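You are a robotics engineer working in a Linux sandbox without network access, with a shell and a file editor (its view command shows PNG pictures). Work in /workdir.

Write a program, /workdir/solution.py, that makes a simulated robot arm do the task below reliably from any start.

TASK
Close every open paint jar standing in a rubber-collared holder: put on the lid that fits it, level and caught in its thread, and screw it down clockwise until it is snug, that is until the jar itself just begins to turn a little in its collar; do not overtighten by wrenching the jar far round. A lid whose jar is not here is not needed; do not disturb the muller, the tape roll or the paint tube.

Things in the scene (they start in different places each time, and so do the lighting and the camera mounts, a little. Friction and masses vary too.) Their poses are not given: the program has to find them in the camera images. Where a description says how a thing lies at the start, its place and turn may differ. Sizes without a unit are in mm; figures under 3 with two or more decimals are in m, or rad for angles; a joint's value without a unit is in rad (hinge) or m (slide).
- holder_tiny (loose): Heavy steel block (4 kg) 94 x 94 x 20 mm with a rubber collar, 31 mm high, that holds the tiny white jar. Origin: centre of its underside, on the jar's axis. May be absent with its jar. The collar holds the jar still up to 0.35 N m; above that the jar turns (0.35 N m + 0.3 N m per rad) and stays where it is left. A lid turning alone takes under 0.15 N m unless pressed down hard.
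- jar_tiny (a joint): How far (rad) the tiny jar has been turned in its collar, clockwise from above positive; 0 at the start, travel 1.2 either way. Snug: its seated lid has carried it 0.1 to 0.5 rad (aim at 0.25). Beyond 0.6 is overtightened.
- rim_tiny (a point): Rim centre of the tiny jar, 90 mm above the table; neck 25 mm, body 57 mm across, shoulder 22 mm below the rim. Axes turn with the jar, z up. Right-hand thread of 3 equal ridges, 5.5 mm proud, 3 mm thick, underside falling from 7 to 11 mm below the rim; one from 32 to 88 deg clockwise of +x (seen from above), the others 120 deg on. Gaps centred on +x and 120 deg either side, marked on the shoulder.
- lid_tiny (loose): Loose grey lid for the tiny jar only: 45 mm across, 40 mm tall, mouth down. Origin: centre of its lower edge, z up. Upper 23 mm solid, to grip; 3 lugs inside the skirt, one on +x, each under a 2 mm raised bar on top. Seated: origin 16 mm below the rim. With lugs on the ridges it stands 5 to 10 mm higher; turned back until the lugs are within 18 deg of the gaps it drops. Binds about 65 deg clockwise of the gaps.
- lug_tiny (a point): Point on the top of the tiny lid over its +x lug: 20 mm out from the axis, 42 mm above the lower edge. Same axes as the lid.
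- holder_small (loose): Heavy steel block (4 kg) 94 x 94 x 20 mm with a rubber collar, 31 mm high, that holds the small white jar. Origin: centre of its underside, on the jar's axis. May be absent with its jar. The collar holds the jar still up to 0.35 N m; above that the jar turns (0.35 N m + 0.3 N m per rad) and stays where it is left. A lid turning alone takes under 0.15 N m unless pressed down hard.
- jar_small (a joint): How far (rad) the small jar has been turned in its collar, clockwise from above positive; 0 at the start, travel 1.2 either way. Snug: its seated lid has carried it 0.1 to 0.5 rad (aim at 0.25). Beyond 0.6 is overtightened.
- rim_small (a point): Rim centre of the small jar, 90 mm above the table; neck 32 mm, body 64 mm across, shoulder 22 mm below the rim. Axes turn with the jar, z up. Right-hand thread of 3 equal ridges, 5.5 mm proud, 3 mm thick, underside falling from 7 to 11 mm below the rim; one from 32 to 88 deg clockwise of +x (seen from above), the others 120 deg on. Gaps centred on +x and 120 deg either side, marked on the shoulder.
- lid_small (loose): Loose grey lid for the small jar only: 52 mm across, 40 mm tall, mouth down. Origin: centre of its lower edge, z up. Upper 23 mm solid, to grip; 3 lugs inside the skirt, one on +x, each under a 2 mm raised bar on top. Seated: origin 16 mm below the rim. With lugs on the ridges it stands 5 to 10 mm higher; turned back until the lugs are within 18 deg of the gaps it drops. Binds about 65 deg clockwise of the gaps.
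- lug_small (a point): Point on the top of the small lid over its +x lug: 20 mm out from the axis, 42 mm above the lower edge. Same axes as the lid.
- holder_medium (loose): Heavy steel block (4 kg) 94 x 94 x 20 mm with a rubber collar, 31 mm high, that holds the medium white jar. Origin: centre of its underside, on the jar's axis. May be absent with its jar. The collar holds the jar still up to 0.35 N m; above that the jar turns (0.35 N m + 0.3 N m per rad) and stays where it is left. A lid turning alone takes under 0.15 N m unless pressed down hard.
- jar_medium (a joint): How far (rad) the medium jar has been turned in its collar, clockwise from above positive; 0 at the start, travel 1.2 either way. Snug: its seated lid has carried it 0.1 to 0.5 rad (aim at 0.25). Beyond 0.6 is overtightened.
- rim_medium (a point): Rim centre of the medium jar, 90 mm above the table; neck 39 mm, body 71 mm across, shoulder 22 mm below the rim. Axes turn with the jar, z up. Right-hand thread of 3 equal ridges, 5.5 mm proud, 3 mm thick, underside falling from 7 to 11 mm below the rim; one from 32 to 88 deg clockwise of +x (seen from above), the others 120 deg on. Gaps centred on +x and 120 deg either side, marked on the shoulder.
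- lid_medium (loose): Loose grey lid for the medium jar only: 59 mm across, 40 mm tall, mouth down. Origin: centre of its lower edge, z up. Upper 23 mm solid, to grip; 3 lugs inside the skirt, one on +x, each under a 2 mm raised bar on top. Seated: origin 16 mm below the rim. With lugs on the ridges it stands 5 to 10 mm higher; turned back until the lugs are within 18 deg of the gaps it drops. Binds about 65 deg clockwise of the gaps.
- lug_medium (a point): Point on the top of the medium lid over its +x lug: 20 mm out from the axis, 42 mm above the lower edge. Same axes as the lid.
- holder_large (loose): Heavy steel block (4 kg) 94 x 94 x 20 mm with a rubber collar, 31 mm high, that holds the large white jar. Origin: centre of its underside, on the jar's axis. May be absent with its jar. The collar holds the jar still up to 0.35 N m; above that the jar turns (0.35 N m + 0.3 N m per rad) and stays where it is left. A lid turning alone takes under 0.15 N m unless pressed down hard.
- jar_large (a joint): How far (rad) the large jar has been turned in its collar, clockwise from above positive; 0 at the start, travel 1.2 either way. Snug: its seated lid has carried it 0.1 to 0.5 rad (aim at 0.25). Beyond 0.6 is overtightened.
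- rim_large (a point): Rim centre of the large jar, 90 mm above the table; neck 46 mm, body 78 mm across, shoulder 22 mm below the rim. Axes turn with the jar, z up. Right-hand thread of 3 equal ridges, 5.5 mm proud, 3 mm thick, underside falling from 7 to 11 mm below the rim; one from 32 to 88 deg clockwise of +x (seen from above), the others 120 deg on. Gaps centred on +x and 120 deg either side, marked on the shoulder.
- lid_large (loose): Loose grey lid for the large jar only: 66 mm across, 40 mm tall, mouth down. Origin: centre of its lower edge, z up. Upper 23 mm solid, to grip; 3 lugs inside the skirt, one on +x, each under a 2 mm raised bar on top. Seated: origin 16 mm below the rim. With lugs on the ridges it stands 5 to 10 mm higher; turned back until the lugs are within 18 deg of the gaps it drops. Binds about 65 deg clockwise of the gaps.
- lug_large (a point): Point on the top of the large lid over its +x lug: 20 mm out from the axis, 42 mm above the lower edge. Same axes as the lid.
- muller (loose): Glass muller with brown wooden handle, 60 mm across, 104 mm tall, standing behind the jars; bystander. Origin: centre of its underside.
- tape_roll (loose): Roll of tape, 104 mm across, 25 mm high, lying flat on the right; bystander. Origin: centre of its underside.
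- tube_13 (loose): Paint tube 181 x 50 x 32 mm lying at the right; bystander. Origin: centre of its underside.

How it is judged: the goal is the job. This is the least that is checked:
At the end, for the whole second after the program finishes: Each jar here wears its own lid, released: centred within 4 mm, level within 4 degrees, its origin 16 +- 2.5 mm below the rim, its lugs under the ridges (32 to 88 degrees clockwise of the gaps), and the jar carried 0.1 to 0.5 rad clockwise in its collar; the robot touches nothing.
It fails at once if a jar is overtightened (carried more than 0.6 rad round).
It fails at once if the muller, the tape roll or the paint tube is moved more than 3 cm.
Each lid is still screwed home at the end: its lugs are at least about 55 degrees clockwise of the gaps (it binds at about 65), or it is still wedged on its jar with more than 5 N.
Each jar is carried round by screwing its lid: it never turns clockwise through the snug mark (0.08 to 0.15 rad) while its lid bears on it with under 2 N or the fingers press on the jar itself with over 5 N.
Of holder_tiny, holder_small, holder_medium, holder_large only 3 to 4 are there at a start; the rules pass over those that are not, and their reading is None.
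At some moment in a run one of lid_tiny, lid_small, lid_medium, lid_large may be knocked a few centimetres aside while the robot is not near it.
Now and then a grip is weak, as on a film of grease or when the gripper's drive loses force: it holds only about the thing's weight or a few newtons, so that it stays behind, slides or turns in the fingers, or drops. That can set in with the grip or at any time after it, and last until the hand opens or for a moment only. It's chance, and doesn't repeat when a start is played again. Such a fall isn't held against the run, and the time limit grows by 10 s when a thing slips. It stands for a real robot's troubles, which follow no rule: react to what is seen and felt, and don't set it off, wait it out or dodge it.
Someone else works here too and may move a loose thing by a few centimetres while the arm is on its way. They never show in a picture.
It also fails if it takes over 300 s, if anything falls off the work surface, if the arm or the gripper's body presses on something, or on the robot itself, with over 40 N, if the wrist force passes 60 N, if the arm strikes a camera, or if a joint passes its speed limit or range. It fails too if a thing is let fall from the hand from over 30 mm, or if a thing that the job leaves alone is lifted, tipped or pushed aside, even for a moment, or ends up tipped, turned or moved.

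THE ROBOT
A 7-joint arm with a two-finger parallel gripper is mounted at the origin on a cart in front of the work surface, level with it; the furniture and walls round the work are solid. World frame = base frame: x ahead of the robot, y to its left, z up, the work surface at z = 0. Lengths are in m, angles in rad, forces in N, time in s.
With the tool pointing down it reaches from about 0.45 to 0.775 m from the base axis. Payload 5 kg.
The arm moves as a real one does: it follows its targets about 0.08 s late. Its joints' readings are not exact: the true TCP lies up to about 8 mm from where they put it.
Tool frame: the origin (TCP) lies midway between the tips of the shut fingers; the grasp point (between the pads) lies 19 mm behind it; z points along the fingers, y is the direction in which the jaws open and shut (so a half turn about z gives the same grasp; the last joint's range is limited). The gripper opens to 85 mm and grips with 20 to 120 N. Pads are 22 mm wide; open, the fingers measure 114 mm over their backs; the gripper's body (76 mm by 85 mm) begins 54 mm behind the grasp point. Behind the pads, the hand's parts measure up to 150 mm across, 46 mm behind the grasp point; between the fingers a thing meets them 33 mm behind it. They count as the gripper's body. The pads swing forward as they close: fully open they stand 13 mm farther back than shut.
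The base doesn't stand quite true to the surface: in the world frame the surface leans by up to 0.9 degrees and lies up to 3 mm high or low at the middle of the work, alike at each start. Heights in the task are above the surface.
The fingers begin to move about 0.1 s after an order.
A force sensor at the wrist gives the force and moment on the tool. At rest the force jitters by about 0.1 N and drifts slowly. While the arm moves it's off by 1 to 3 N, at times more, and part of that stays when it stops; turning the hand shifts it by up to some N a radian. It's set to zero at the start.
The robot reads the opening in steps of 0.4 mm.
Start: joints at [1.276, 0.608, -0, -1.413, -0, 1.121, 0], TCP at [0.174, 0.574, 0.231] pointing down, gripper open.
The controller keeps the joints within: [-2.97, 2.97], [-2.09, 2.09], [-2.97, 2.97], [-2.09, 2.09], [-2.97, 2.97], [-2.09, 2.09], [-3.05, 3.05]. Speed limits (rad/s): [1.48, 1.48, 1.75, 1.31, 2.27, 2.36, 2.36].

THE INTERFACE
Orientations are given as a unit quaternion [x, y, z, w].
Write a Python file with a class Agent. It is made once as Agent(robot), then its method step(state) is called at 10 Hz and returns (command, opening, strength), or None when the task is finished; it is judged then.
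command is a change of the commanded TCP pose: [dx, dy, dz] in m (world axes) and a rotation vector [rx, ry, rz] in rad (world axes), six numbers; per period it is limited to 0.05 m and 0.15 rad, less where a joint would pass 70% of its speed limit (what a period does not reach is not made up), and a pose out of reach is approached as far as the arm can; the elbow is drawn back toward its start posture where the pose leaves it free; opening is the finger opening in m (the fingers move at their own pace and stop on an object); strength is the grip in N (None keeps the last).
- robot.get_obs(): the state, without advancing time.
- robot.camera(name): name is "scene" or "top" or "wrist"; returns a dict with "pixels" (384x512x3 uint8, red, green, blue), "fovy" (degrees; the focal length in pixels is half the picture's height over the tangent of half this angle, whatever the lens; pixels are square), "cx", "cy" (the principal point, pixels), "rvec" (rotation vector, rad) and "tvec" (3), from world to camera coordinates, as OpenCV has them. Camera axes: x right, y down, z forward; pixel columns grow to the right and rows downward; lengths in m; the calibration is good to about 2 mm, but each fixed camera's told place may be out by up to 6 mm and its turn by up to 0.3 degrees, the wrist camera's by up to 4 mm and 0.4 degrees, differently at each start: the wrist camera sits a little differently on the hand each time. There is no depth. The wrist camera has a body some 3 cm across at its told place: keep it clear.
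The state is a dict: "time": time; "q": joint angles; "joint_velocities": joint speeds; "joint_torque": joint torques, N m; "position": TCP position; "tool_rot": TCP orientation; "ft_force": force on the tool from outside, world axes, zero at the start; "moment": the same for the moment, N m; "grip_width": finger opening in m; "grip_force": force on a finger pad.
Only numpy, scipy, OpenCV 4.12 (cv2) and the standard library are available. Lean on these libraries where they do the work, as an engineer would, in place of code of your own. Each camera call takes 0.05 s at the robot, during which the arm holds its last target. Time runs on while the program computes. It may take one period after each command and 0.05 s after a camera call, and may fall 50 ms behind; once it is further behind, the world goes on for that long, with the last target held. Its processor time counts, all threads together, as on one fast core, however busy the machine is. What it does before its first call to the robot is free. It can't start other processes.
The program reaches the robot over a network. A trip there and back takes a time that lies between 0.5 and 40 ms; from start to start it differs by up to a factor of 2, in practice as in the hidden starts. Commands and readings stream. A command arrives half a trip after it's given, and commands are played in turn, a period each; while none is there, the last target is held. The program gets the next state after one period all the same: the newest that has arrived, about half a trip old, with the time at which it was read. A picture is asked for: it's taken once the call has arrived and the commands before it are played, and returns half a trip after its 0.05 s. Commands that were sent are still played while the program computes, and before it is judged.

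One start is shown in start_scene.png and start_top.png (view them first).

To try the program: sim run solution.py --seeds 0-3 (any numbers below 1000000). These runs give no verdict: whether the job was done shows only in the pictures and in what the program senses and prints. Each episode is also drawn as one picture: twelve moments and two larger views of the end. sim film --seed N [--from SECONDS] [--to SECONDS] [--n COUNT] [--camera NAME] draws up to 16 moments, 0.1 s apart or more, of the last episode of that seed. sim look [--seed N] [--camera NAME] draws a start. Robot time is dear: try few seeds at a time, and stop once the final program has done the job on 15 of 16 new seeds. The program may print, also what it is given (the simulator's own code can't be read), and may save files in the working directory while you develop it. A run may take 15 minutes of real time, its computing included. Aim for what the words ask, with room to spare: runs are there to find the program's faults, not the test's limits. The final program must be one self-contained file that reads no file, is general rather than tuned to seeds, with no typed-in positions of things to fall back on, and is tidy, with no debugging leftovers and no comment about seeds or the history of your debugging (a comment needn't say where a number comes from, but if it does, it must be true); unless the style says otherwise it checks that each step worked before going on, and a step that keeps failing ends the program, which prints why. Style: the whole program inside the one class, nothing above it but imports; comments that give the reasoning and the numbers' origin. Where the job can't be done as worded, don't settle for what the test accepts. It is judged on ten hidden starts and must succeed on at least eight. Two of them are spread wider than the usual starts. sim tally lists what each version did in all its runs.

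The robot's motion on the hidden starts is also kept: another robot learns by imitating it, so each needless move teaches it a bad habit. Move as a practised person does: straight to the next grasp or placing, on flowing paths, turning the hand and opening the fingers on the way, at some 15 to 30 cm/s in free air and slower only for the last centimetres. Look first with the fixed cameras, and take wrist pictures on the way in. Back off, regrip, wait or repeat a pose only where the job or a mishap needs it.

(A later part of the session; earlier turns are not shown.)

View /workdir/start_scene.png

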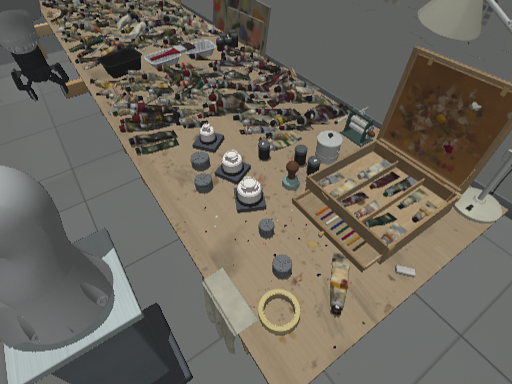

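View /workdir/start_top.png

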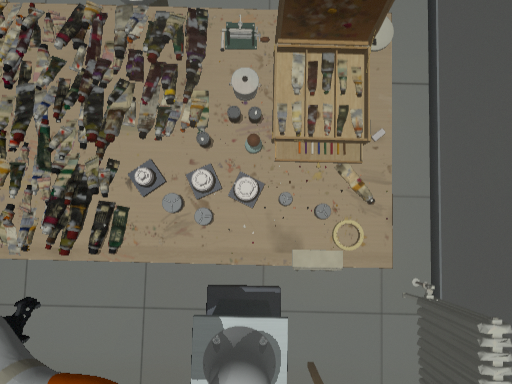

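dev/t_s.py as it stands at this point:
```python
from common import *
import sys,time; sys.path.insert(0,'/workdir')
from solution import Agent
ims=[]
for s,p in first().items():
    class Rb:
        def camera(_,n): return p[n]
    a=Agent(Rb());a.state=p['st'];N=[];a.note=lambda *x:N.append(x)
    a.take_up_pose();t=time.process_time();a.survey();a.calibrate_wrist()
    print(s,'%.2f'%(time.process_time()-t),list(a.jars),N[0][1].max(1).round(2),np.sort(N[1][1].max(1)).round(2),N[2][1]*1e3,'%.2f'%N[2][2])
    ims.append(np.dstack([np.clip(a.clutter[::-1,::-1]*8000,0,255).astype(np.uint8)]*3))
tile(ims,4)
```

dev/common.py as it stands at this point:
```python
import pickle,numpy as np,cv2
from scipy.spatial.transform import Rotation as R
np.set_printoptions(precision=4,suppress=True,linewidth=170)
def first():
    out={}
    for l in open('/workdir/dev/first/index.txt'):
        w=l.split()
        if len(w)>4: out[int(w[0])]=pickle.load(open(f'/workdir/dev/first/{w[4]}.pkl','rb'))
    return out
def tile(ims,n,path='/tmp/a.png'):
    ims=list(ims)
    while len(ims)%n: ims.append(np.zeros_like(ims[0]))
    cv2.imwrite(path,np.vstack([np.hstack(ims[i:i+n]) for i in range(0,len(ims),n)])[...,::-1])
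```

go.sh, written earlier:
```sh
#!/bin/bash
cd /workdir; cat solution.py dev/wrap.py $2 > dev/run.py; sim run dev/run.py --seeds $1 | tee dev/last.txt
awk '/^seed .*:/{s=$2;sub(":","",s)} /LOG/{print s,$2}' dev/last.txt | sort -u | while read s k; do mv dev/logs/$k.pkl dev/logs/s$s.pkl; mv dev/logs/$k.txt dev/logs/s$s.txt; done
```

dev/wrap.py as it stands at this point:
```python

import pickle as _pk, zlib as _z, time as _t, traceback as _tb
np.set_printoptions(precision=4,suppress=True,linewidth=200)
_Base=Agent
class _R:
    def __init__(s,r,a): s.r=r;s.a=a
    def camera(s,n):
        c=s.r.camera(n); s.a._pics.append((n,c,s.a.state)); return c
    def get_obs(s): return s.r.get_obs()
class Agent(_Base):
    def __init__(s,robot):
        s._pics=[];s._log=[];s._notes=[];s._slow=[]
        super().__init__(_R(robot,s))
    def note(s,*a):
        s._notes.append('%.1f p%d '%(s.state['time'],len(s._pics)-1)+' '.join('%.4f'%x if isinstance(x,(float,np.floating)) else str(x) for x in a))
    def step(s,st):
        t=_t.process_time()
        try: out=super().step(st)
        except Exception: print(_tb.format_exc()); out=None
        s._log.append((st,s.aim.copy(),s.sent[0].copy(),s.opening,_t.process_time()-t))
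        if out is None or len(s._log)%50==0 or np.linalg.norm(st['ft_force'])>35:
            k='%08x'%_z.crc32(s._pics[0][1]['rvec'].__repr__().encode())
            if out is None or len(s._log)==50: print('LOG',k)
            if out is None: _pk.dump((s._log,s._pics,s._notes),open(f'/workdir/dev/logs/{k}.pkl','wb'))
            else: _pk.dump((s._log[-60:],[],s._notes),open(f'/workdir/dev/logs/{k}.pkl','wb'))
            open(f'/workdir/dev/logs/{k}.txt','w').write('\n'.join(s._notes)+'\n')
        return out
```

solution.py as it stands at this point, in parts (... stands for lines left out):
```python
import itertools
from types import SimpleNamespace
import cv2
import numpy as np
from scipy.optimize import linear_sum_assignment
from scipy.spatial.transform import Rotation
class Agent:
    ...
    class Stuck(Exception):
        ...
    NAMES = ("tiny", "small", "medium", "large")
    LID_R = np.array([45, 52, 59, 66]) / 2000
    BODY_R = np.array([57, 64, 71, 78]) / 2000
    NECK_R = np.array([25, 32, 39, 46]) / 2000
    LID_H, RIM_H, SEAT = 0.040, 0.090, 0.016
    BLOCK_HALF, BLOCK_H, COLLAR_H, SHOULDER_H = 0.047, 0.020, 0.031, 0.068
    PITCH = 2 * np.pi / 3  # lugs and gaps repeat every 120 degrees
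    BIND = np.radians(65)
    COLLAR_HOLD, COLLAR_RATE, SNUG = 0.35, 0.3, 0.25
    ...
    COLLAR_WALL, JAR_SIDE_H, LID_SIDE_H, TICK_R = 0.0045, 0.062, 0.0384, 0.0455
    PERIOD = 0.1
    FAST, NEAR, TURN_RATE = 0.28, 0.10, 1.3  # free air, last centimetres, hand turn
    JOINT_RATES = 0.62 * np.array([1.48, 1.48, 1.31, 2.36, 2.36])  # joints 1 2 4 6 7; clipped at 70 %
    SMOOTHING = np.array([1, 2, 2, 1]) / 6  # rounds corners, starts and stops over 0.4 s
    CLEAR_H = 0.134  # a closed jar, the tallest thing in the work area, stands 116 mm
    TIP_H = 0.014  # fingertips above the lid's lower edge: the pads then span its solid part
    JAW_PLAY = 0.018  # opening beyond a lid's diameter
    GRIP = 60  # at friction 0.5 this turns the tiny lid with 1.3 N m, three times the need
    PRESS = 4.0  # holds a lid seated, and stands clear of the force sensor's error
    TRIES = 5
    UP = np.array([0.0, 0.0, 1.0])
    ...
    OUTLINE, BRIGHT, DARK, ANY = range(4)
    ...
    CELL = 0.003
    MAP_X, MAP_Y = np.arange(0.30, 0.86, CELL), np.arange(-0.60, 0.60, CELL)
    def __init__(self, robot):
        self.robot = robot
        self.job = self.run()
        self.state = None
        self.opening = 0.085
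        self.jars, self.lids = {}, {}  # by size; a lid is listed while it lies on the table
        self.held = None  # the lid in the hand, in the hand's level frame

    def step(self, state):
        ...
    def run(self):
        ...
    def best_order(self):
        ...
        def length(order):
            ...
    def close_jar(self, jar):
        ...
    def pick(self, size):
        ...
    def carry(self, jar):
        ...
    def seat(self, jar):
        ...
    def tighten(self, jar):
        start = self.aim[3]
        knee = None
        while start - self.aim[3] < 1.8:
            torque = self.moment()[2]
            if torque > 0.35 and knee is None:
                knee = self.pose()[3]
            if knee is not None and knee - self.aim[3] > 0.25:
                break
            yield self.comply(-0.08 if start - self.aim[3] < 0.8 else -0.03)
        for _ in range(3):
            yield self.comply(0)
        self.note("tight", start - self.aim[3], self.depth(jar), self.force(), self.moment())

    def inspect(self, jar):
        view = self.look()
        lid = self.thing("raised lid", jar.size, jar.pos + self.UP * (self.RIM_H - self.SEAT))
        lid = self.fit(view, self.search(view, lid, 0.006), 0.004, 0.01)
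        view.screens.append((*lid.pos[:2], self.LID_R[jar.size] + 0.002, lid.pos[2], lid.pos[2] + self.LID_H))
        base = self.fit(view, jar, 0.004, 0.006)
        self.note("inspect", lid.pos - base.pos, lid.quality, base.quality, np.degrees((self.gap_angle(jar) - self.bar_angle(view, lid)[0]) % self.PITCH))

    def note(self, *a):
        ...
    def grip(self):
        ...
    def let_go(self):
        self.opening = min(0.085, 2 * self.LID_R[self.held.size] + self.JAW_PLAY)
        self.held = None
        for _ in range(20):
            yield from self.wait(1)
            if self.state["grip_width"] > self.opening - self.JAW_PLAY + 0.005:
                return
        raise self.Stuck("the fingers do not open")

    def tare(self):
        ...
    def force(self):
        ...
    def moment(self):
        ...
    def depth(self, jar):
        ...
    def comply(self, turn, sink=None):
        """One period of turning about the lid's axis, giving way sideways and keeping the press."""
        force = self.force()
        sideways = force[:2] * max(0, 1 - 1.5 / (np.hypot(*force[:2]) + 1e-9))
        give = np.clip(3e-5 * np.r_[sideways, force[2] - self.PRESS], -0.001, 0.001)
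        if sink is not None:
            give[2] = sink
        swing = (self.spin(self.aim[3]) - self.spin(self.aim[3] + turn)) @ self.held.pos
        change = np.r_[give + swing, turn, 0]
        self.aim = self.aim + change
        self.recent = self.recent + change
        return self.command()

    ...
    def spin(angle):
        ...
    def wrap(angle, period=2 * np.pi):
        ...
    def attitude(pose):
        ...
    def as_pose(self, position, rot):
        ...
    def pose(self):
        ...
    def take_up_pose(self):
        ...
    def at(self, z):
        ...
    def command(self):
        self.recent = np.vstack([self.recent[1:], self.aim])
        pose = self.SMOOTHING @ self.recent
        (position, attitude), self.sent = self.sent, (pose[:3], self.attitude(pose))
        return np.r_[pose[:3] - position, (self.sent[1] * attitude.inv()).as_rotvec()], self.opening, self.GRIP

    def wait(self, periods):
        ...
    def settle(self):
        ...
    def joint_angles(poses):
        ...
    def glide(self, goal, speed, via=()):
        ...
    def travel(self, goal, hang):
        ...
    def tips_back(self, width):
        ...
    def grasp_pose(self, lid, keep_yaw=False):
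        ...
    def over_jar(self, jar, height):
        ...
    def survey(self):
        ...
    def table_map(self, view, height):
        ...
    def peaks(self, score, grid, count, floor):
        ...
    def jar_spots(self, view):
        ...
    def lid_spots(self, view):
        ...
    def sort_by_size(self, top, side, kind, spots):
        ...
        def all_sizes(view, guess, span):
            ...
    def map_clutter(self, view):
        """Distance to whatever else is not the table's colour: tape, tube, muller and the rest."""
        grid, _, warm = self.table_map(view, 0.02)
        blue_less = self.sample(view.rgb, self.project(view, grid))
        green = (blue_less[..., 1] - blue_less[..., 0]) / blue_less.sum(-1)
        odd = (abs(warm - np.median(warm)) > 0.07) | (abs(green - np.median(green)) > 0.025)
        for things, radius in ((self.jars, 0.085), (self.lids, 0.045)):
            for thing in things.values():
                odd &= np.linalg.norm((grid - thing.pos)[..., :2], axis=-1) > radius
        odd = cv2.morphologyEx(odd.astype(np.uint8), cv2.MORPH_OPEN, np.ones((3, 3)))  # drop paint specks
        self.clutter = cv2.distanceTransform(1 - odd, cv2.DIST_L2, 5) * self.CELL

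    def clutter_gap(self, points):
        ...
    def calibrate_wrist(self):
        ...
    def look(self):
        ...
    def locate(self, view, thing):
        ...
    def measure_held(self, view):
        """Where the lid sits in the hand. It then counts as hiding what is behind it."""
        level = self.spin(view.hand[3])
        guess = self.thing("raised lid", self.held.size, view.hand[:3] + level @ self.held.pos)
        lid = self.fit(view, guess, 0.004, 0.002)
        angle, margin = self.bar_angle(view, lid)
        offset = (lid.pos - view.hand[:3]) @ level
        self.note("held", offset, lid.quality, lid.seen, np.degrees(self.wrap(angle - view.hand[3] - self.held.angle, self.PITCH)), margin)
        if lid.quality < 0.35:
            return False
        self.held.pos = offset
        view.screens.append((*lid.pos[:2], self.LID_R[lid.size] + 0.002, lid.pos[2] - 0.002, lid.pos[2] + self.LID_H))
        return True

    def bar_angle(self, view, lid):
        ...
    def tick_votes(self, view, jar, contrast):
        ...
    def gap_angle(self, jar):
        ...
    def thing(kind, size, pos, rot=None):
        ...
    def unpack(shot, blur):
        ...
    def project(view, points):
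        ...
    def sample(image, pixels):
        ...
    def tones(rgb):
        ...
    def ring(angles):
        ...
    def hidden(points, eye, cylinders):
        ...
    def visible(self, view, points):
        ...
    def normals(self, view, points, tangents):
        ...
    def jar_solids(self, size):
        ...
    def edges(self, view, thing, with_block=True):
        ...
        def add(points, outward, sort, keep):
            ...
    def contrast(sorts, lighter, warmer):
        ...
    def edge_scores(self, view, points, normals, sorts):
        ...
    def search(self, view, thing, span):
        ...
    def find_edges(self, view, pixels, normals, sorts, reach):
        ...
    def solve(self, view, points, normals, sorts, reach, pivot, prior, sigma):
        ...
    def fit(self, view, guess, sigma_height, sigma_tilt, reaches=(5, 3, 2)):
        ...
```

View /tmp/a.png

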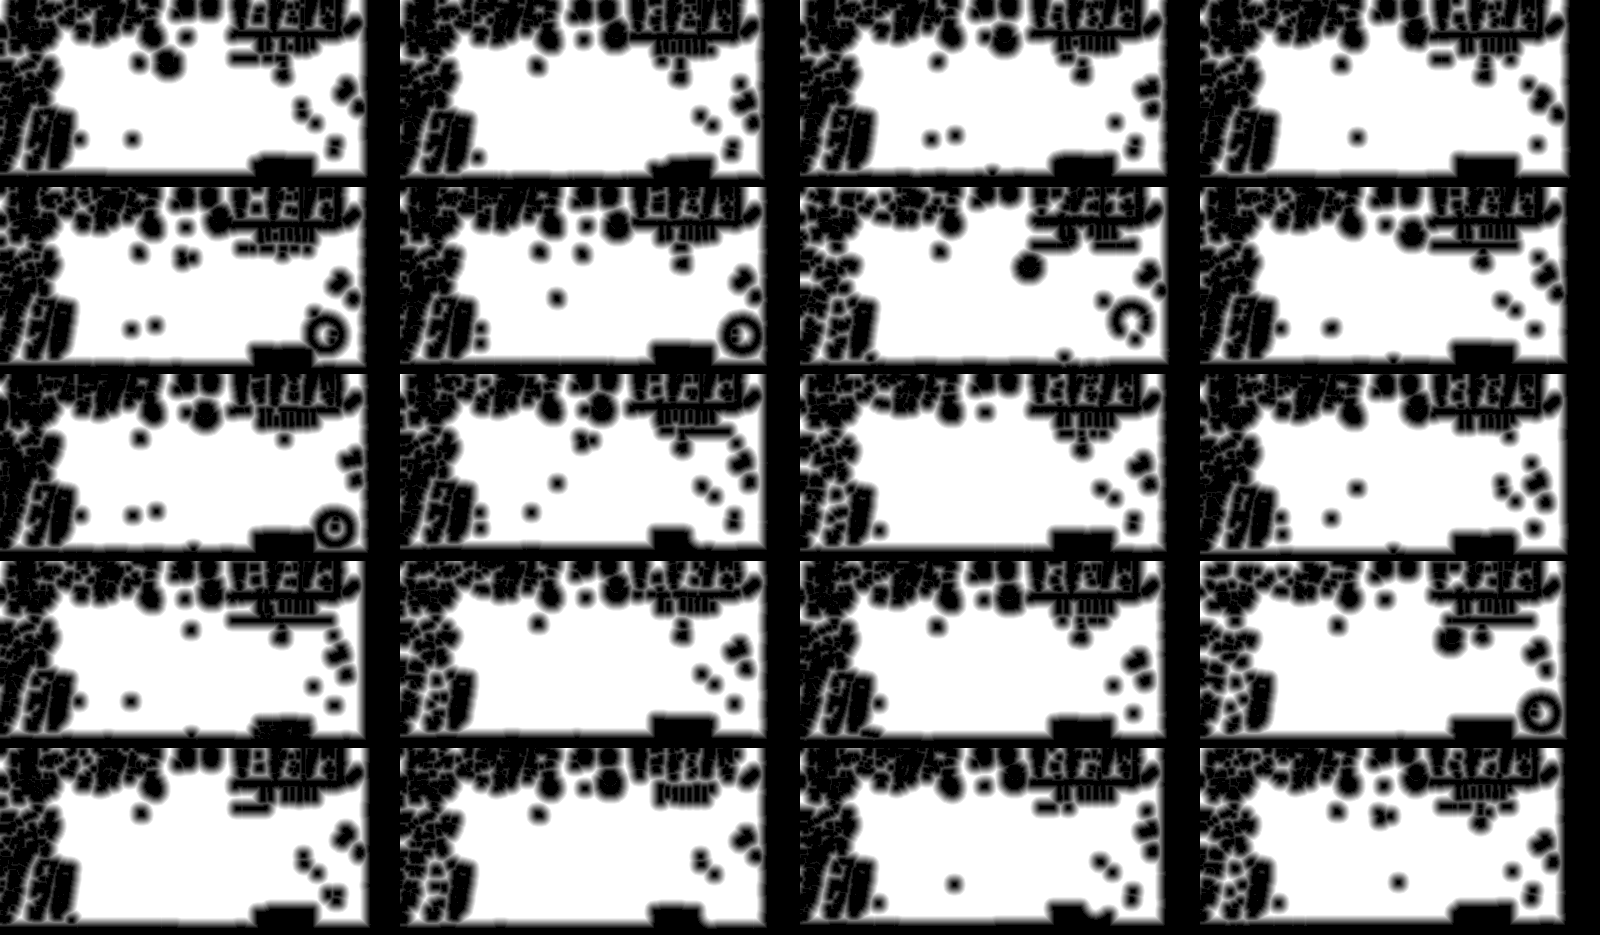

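```bash
cd /workdir; python3 - <<'E'
s=open('solution.py').read()
a=s.index("        grid, _, warm = self.table_map(view, 0.02)");b=s.index("        for things, radius in")
s=s[:a]+'''        grid, light, warm = self.table_map(view, 0.025)
        light, warm = (tone - np.median(tone[abs(grid[..., 1]) < 0.3]) for tone in (light, warm))
        odd = (abs(warm) > 0.06) | (light > 0.12)  # darker may be only a shadow
'''+s[b:]
open('solution.py','w').write(s)
E
(cd dev; python3 t_s.py >/dev/null); dev/go.sh 1; cat dev/logs/s1.txt
```

View /tmp/a.png

```text
seed 1: stopped at 18.97 s: the force at the wrist passed 60 N (18.97 s, 0.3 s of it while the program computed)
  peaks (forces smoothed over 0.04 s; joint_speed as a share of its limit): {'wrist_N': 61.16, 'joint_speed': 0.42}
  printed:
    LOG 3452f557
seed 1 drawn, picture: /workdir/pics/film_23_1.png
1 run
0.0 p1 merit [[1.8357 2.3358 2.6122 2.0473]
 [2.3471 2.6424 2.172  1.7952]
 [2.4349 1.9259 1.6737 1.5647]]
0.0 p1 merit [[2.5151 2.6823 2.8469 3.2787]
 [2.6797 3.3625 2.6639 2.4837]
 [2.7168 2.8683 3.5019 2.7941]
 [3.3543 2.6211 2.3803 2.1707]
 [2.7538 2.4053 2.3127 2.2213]]
0.0 p2 calib [0.0016 0.0009 0.0015] 0.8152
2.0 p3 locate lid 0.0140 [ 0.3941  0.2572 -0.0008] [0.0009 0.0001] 0.8676 74
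2.0 p3 bars 30.0000 0.9471
2.4 p4 locate lid 0.0140 [0.3949 0.2581 0.0004] [0.0006 0.0004] 0.8382 80
2.4 p4 bars 30.0000 0.5708
5.4 p5 held [-0.0014 -0.0003 -0.0115] 0.8081 43 9.1787 0.0084
5.4 p5 locate jar 0.0140 [ 0.5982  0.0134 -0.001 ] [ 0.0015 -0.0016] 0.7525 119
5.4 p5 ticks [-0.16   -0.1582 -0.5943  0.815 ]
5.8 p6 held [-0.0015 -0.0003 -0.0118] 0.8552 41 10.6862 0.0233
5.8 p6 locate jar 0.0140 [ 0.599   0.0138 -0.0011] [-0.     -0.0006] 0.9391 108
5.8 p6 ticks [-0.16   -0.7582 -1.1381  0.815 ]
7.6 p6 contact 0.0180 [-1.8801  0.1036 11.8761] [-0.1142  0.4272 -0.015 ]
7.9 p6 seated 0.0181 [-0.9    -0.0642 10.6882] [-0.0678  0.2496 -0.0044]
11.6 p6 tight 1.5200 0.0182 [2.4096 1.6848 5.3643] [-0.1551  0.1256  0.3968]
12.0 p7 inspect [-0.      0.0009  0.0739] 0.8208 0.8888 13.1639
13.1 p8 locate lid 0.0140 [ 0.5312 -0.2545  0.0036] [-0.0003  0.0003] 0.9579 60
13.1 p8 bars 88.0000 1.0727
13.5 p9 locate lid 0.0140 [ 0.5316 -0.2547  0.0033] [ 0.0004 -0.0011] 0.8421 80
13.5 p9 bars 86.0000 0.8131
16.7 p10 held [ 0.0007 -0.0001 -0.0151] 0.8322 44 -25.9932 0.0176
16.7 p10 locate jar 0.0140 [ 0.4943  0.1513 -0.0003] [ 0.0012 -0.0002] 0.8749 108
16.7 p10 ticks [-0.16   -0.1273  1.2631 -0.08  ]
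17.1 p11 held [ 0.0002 -0.0004 -0.0162] 0.8498 43 -24.6555 0.0428
17.1 p11 locate jar 0.0140 [0.4937 0.1509 0.0003] [ 0.0013 -0.0013] 0.9249 116
17.1 p11 ticks [-0.16   -0.6823  2.199  -0.68  ]
18.9 p11 contact 0.0191 [-11.9731  -3.7309  56.0958] [-0.9156  2.4395 -0.0354]
```

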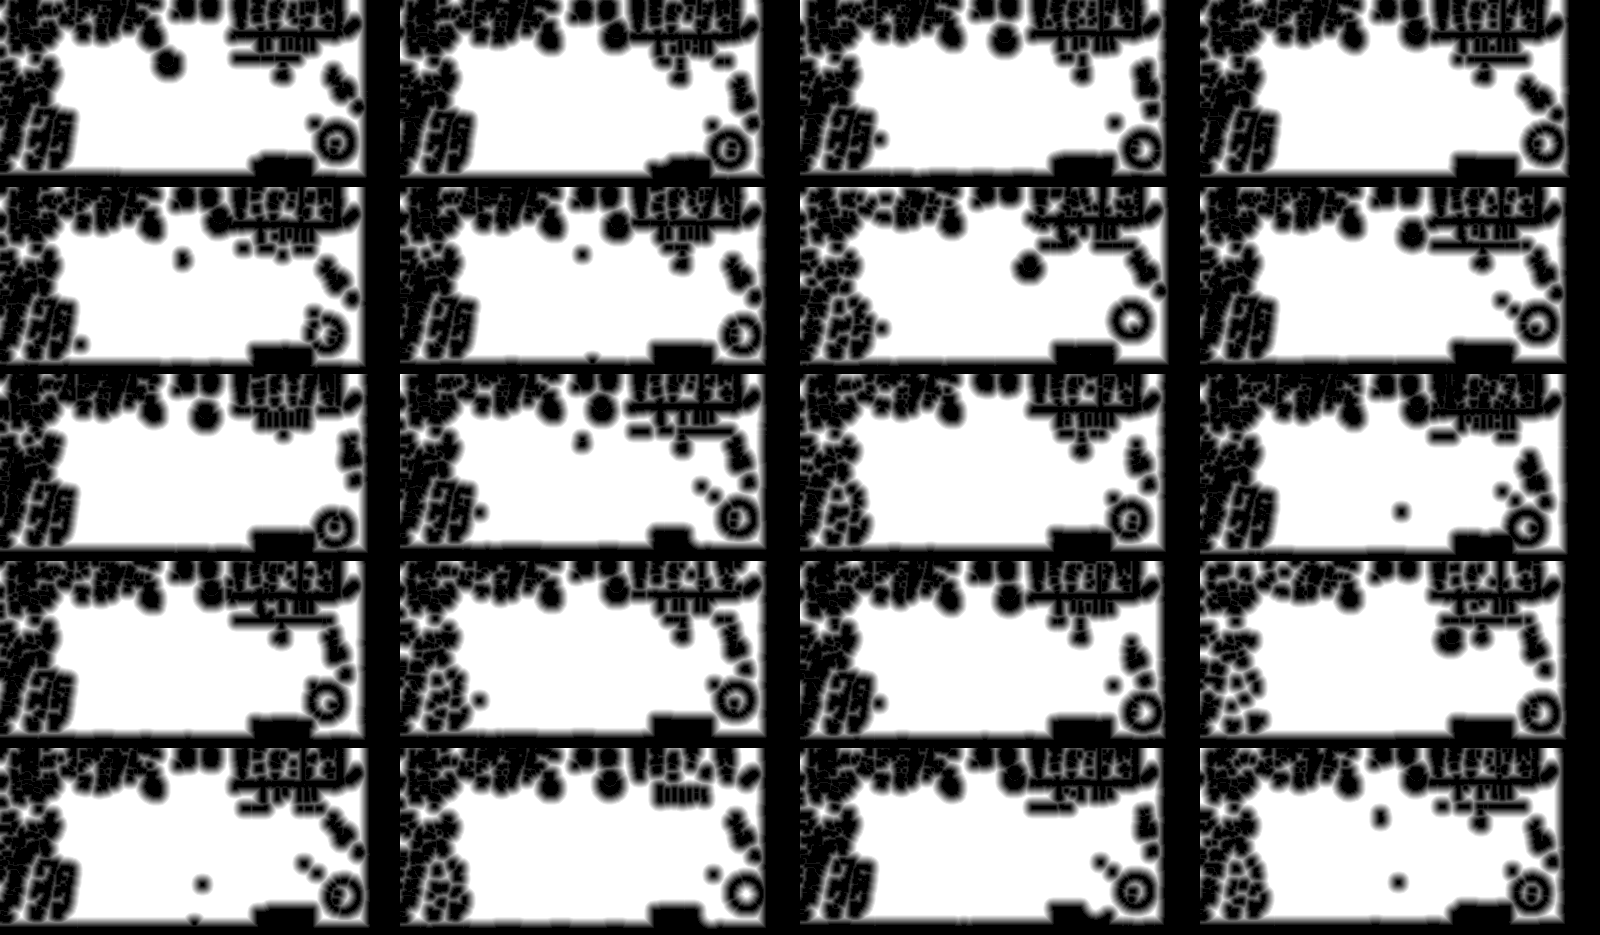

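```bash
cd /workdir/dev; sed -i 's/(s._log\[-60:\],\[\],s._notes)/(s._log,s._pics,s._notes)/' wrap.py; cat > tr.py <<'E'
from common import *
import sys
log,pics,notes=pickle.load(open(f'/workdir/dev/logs/s{sys.argv[1]}.pkl','rb'))
for st,aim,sent,op,t in log:
    if float(sys.argv[2])<=st['time']<=float(sys.argv[3]):
        Rt=R.from_quat(st['tool_rot']).as_matrix()
        f=lambda a,p:' '.join(p%x for x in a)
        print('%.2f'%st['time'],'pos',f(st['position']*1e3,'%7.2f'),'cmd-pos',f((sent-st['position'])*1e3,'%6.2f'),'yaw %.3f %.3f'%(np.arctan2(Rt[1,0],Rt[0,0]),aim[3]),'F',f(st['ft_force'],'%5.1f'),'M',f(st['moment'],'%6.3f'),'w %.1f gf %.0f cpu %.0f'%(st['grip_width']*1e3,st['grip_force'],t*1e3))
E
python3 tr.py 1 13 20
```

View /workdir/pics/film_23_1.png

```text
13.00 pos  549.70 -160.37  128.74 cmd-pos -15.61 -53.67  -5.24 yaw -1.786 -1.587 F  -3.4   3.4   0.9 M  0.013  0.002 -0.076 w 70.1 gf 0 cpu 0
13.10 pos  542.03 -187.13  126.15 cmd-pos -13.85 -49.24  -7.13 yaw -1.729 -1.587 F  -3.8   4.8   0.3 M  0.026  0.009 -0.080 w 70.1 gf 0 cpu 24
13.28 pos  533.42 -216.92  122.93 cmd-pos  -7.64 -32.88 -12.11 yaw -1.667 -1.587 F  -1.5   9.6   1.1 M  0.290 -0.069 -0.081 w 70.1 gf 0 cpu 0
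13.38 pos  528.90 -235.10  118.64 cmd-pos  -2.02 -19.26 -19.74 yaw -1.627 -1.587 F  -4.5   2.3   0.5 M -0.093  0.050 -0.084 w 70.1 gf 0 cpu 0
13.48 pos  526.29 -248.82  110.43 cmd-pos   3.01  -5.65 -25.12 yaw -1.600 -1.587 F  -5.0   0.8   1.0 M -0.122  0.052 -0.068 w 70.1 gf 0 cpu 40
13.67 pos  527.20 -254.51   97.17 cmd-pos   3.62  -0.05 -25.08 yaw -1.588 -1.587 F  -3.4   3.6   3.1 M  0.006  0.027 -0.074 w 70.1 gf 0 cpu 0
13.77 pos  529.32 -254.54   85.52 cmd-pos   2.11  -0.09 -25.84 yaw -1.587 -1.587 F  -2.9   3.5   0.2 M  0.025 -0.014 -0.077 w 70.1 gf 0 cpu 0
13.87 pos  530.74 -254.57   72.32 cmd-pos   0.80  -0.09 -23.96 yaw -1.587 -1.587 F  -3.0   3.6  -0.3 M  0.006 -0.008 -0.078 w 70.1 gf 0 cpu 0
13.97 pos  531.36 -254.65   59.91 cmd-pos   0.21  -0.03 -22.00 yaw -1.587 -1.587 F  -3.6   4.0  -0.2 M  0.016 -0.008 -0.070 w 70.1 gf 0 cpu 0
14.07 pos  531.52 -254.66   48.54 cmd-pos   0.04  -0.02 -20.63 yaw -1.587 -1.587 F  -3.6   3.3  -0.0 M  0.028  0.007 -0.067 w 70.1 gf 0 cpu 0
14.17 pos  531.58 -254.68   38.07 cmd-pos  -0.01   0.00 -18.49 yaw -1.587 -1.587 F  -3.2   3.6   0.9 M  0.012  0.005 -0.072 w 70.1 gf 0 cpu 0
14.27 pos  531.55 -254.67   28.19 cmd-pos   0.01  -0.01 -13.61 yaw -1.587 -1.587 F  -3.7   3.4  -0.1 M  0.017  0.003 -0.082 w 70.1 gf 0 cpu 0
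14.37 pos  531.50 -254.64   20.04 cmd-pos   0.07  -0.04  -7.13 yaw -1.587 -1.587 F  -3.8   3.7  -0.6 M  0.014  0.007 -0.070 w 70.1 gf 0 cpu 0
14.47 pos  531.47 -254.62   15.00 cmd-pos   0.10  -0.05  -2.09 yaw -1.587 -1.587 F  -3.8   4.2  -1.0 M  0.022  0.009 -0.071 w 70.1 gf 0 cpu 0
14.57 pos  531.49 -254.64   13.09 cmd-pos   0.08  -0.04  -0.18 yaw -1.587 -1.587 F  -3.8   3.7  -0.4 M  0.010  0.001 -0.085 w 70.1 gf 0 cpu 0
14.67 pos  531.54 -254.66   12.89 cmd-pos   0.03  -0.02   0.02 yaw -1.587 -1.587 F  -3.4   3.7   0.0 M  0.017 -0.003 -0.076 w 60.6 gf 0 cpu 0
14.77 pos  531.56 -254.70   13.24 cmd-pos   0.01   0.02  -0.32 yaw -1.587 -1.587 F  -8.1   6.0  14.3 M  0.457  1.102  0.029 w 50.7 gf 60 cpu 0
14.87 pos  531.56 -254.69   13.24 cmd-pos   0.01   0.01   4.13 yaw -1.587 -1.587 F  -7.9   5.7  14.8 M  0.396  0.994  0.033 w 50.7 gf 60 cpu 0
14.97 pos  531.52 -254.68   13.58 cmd-pos   0.05  -0.00  17.19 yaw -1.587 -1.587 F  -3.7   3.5  -2.0 M -0.001  0.006 -0.076 w 50.7 gf 58 cpu 0
15.07 pos  531.34 -254.58   18.39 cmd-pos  -0.06   2.73  32.78 yaw -1.587 -1.537 F  -3.7   3.8  -3.4 M  0.020  0.017 -0.069 w 50.3 gf 65 cpu 0
15.17 pos  531.35 -254.13   31.42 cmd-pos  -1.10  12.05  39.87 yaw -1.586 -1.465 F  -3.8   2.8  -3.2 M -0.011  0.018 -0.081 w 50.3 gf 63 cpu 0
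15.27 pos  531.13 -251.05   50.90 cmd-pos  -2.75  27.00  34.90 yaw -1.576 -1.392 F  -3.8   2.4  -0.8 M -0.100 -0.000 -0.078 w 50.3 gf 63 cpu 0
15.37 pos  530.29 -241.29   70.45 cmd-pos  -4.35  40.68  26.16 yaw -1.547 -1.319 F  -3.0   0.4   0.5 M -0.127 -0.015 -0.077 w 50.3 gf 63 cpu 0
15.47 pos  528.53 -223.65   85.29 cmd-pos  -5.17  47.77  21.25 yaw -1.495 -1.246 F  -4.0   1.6   0.0 M -0.082  0.002 -0.074 w 50.3 gf 63 cpu 0
15.57 pos  526.15 -200.65   96.47 cmd-pos  -5.36  49.52  19.99 yaw -1.428 -1.173 F  -4.2   3.0  -0.9 M -0.008  0.006 -0.067 w 50.3 gf 63 cpu 0
15.67 pos  523.57 -176.00  106.50 cmd-pos  -5.36  49.61  19.89 yaw -1.356 -1.101 F  -4.5   3.4  -1.7 M  0.023  0.015 -0.070 w 50.3 gf 63 cpu 0
15.77 pos  520.99 -151.22  116.42 cmd-pos  -5.38  49.81  18.68 yaw -1.283 -1.028 F  -3.9   3.5  -2.3 M  0.025  0.012 -0.063 w 50.3 gf 63 cpu 0
15.87 pos  518.42 -126.45  126.19 cmd-pos  -5.47  50.57  14.76 yaw -1.210 -0.955 F  -4.4   2.1  -0.5 M  0.003  0.018 -0.052 w 50.3 gf 63 cpu 0
15.97 pos  515.86 -101.46  134.70 cmd-pos  -5.63  51.73   8.78 yaw -1.138 -0.882 F  -4.1   1.9   0.4 M  0.010  0.007 -0.054 w 50.3 gf 63 cpu 0
16.07 pos  513.22  -75.94  140.51 cmd-pos  -5.76  52.77   3.42 yaw -1.065 -0.809 F  -4.7   1.7  -1.1 M  0.005  0.004 -0.060 w 50.3 gf 63 cpu 0
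16.17 pos  510.50  -49.83  143.21 cmd-pos  -5.81  53.30   0.71 yaw -0.992 -0.737 F  -4.5   3.1   0.1 M  0.003  0.008 -0.053 w 50.3 gf 63 cpu 0
16.27 pos  507.70  -23.32  143.86 cmd-pos  -5.78  53.43   0.06 yaw -0.919 -0.664 F  -3.9   3.0  -1.0 M  0.013  0.013 -0.050 w 50.3 gf 63 cpu 0
16.37 pos  504.89    3.30  143.91 cmd-pos  -5.76  53.45   0.01 yaw -0.846 -0.591 F  -4.4   1.9  -1.0 M  0.011  0.021 -0.046 w 50.3 gf 63 cpu 0
16.47 pos  502.17   29.94  143.93 cmd-pos  -5.80  53.45  -0.01 yaw -0.774 -0.518 F  -4.4   1.7  -1.9 M  0.012  0.020 -0.046 w 50.3 gf 63 cpu 0
16.57 pos  499.32   56.56  143.90 cmd-pos  -5.73  53.47   0.02 yaw -0.701 -0.446 F  -4.6   1.5  -1.4 M  0.021  0.013 -0.047 w 50.3 gf 63 cpu 0
16.67 pos  496.57   83.19  143.90 cmd-pos  -4.92  49.18  -1.41 yaw -0.628 -0.448 F  -4.0   0.6  -0.8 M  0.016  0.014 -0.047 w 50.3 gf 63 cpu 39
16.85 pos  493.38  112.85  143.70 cmd-pos  -2.00  33.28  -5.50 yaw -0.547 -0.451 F  -3.1  -4.4  -1.1 M -0.319 -0.006 -0.046 w 50.3 gf 63 cpu 0
16.95 pos  492.07  131.10  142.14 cmd-pos   0.33  20.07  -9.66 yaw -0.498 -0.451 F  -4.2   2.8   0.8 M  0.148  0.036 -0.045 w 50.3 gf 63 cpu 0
17.05 pos  491.61  144.98  138.06 cmd-pos   1.89   6.58 -10.90 yaw -0.463 -0.450 F  -4.1   3.4  -0.6 M  0.167  0.038 -0.031 w 50.3 gf 63 cpu 36
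17.23 pos  492.48  151.30  131.76 cmd-pos   1.35   0.27  -9.10 yaw -0.450 -0.449 F  -3.8   0.8   0.3 M  0.019  0.022 -0.034 w 50.3 gf 63 cpu 0
17.33 pos  493.40  151.53  127.29 cmd-pos   0.38  -0.14  -9.39 yaw -0.451 -0.449 F  -3.8   0.7  -1.6 M  0.017  0.009 -0.029 w 50.3 gf 63 cpu 0
17.43 pos  493.75  151.55  122.64 cmd-pos  -0.01  -0.30  -9.81 yaw -0.450 -0.449 F  -3.8   0.9  -0.9 M  0.006  0.016 -0.031 w 50.3 gf 63 cpu 0
17.53 pos  493.76  151.40  117.86 cmd-pos  -0.03  -0.19  -8.73 yaw -0.450 -0.449 F  -3.5   1.1  -0.9 M  0.007  0.013 -0.040 w 50.3 gf 63 cpu 0
17.63 pos  493.70  151.26  113.01 cmd-pos   0.03  -0.05  -5.88 yaw -0.449 -0.449 F  -4.0   0.8  -1.3 M  0.000  0.013 -0.027 w 50.3 gf 63 cpu 0
17.73 pos  493.66  151.20  109.34 cmd-pos   0.07   0.01  -4.67 yaw -0.449 -0.449 F  -3.6   1.2  -1.3 M -0.001  0.008 -0.029 w 50.3 gf 63 cpu 0
17.83 pos  493.69  151.20  107.05 cmd-pos   0.04   0.01  -4.19 yaw -0.449 -0.449 F  -3.8   1.1  -0.7 M  0.003  0.013 -0.022 w 50.3 gf 63 cpu 0
17.93 pos  493.69  151.20  104.74 cmd-pos   0.04   0.01  -3.67 yaw -0.449 -0.449 F  -3.7   1.2  -1.1 M  0.005  0.014 -0.036 w 50.3 gf 63 cpu 0
18.03 pos  493.70  151.20  102.85 cmd-pos   0.03   0.01  -3.58 yaw -0.449 -0.449 F  -3.8   1.0  -0.8 M  0.003  0.011 -0.033 w 50.3 gf 63 cpu 0
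18.13 pos  493.70  151.20  101.05 cmd-pos   0.03   0.01  -3.59 yaw -0.449 -0.449 F  -3.8   1.0  -0.8 M  0.007  0.016 -0.032 w 50.3 gf 63 cpu 0
18.23 pos  493.71  151.20   99.25 cmd-pos   0.02   0.00  -3.59 yaw -0.449 -0.449 F  -3.8   0.8  -0.7 M -0.002  0.007 -0.038 w 50.3 gf 63 cpu 1
18.33 pos  493.71  151.20   97.45 cmd-pos   0.02   0.01  -3.59 yaw -0.449 -0.449 F  -3.5   0.8  -0.8 M  0.000  0.013 -0.035 w 50.3 gf 63 cpu 0
18.43 pos  493.71  151.20   95.66 cmd-pos   0.02   0.01  -3.59 yaw -0.449 -0.449 F  -3.8   0.8  -0.8 M  0.001  0.015 -0.028 w 50.3 gf 63 cpu 1
18.53 pos  493.71  151.20   93.86 cmd-pos   0.02   0.01  -3.59 yaw -0.449 -0.449 F  -3.9   0.9  -0.6 M  0.009  0.005 -0.031 w 50.3 gf 63 cpu 0
18.63 pos  493.71  151.20   92.06 cmd-pos   0.03   0.00  -3.59 yaw -0.449 -0.449 F  -3.7   1.0  -0.9 M  0.010  0.008 -0.032 w 50.3 gf 63 cpu 0
18.73 pos  493.70  151.20   90.25 cmd-pos   0.03   0.00  -3.59 yaw -0.449 -0.449 F  -3.7   0.5  -0.8 M  0.007  0.011 -0.035 w 50.3 gf 63 cpu 0
18.83 pos  493.70  151.21   88.45 cmd-pos   0.03   0.00  -3.59 yaw -0.449 -0.449 F  -4.0   1.0  -0.1 M  0.001  0.024 -0.035 w 50.3 gf 63 cpu 0
18.93 pos  493.91  151.25   87.33 cmd-pos  -0.50  -0.14  -1.46 yaw -0.449 -0.449 F -15.5  -2.6  55.2 M -0.909  2.453 -0.075 w 50.3 gf 69 cpu 0
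```

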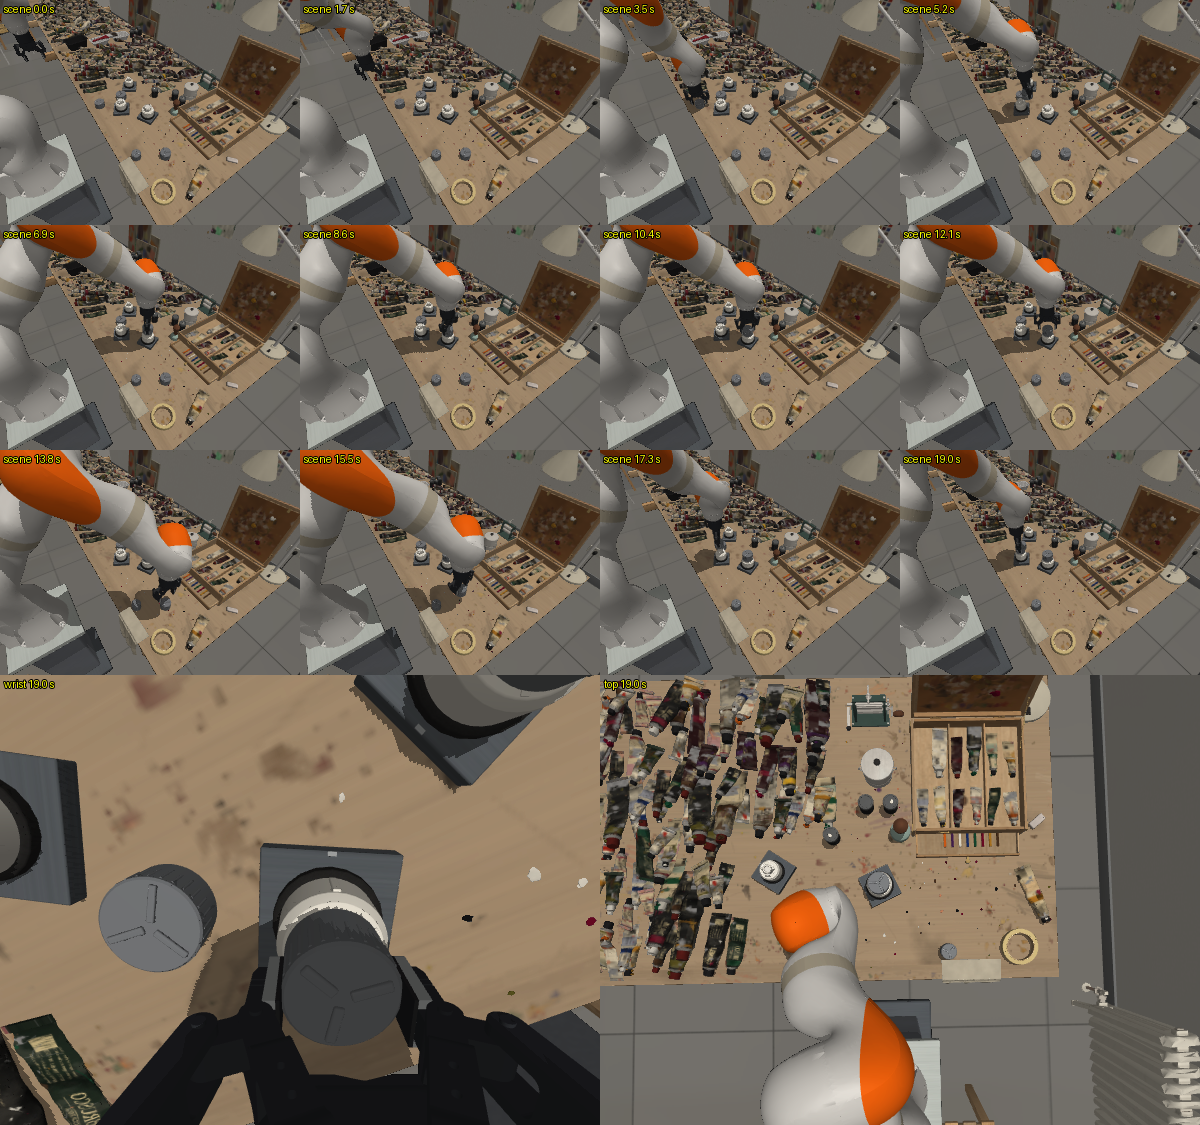

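```bash
cd /workdir; python3 - <<'E'
s=open('solution.py').read()
s=s.replace("self.opening, self.GRIP","self.opening, self.strength")
s=s.replace("        self.opening = 0.085\n","        self.opening, self.strength = 0.085, 20\n")
s=s.replace("        start = self.aim[3]\n        knee = None\n","        start = self.aim[3]\n        knee = None\n        self.strength = self.GRIP\n")
s=s.replace("        self.held = None\n        for _","        self.held, self.strength = None, 20\n        for _")
s=s.replace("3e-5 * np.r_[sideways, force[2] - self.PRESS]","np.r_[2e-5 * sideways, 6e-6 * (force[2] - self.PRESS)]")
s=s.replace('''        lid = self.fit(view, guess, 0.004, 0.002)
        angle, margin = self.bar_angle(view, lid)
''','''        fingers, view.screens = view.screens, []
        lid = self.fit(view, guess, 0.004, 0.002)
        angle, margin = self.bar_angle(view, lid)
        view.screens = fingers
''')
s=s.replace("        lid = self.fit(view, self.search(view, lid, 0.006), 0.004, 0.01)\n","        fingers, view.screens = view.screens, []\n        lid = self.fit(view, self.search(view, lid, 0.006), 0.004, 0.01)\n        bars = self.bar_angle(view, lid)\n        view.screens = fingers\n").replace("self.bar_angle(view, lid)[0]) % self.PITCH))","bars[0]) % self.PITCH), bars[1])")
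open('solution.py','w').write(s)
E
dev/go.sh 1; cat dev/logs/s1.txt | tail -n +9; cd dev; python3 tr.py 1 7 12.2
```

```text
seed 1: ran (6.67 s, 0.22 s of it while the program computed)
  peaks (forces smoothed over 0.04 s; joint_speed as a share of its limit): {'wrist_N': 11.24, 'joint_speed': 0.42}
  printed:
    Stopped: dropped
    LOG 3452f557
seed 1 drawn, picture: /workdir/pics/film_24_1.png
1 run
0.0 p2 calib [0.0016 0.0009 0.0015] 0.8277
1.9 p3 locate lid 0.0140 [ 0.3941  0.2572 -0.0008] [0.0009 0.0001] 0.8754 74
1.9 p3 bars 28.0000 0.9256
2.3 p4 locate lid 0.0140 [0.3949 0.2581 0.0004] [0.0006 0.0006] 0.8481 80
2.3 p4 bars 30.0000 0.5288
5.3 p5 held [-0.0042  0.     -0.0119] 0.2130 80 43.1849 0.0043
```

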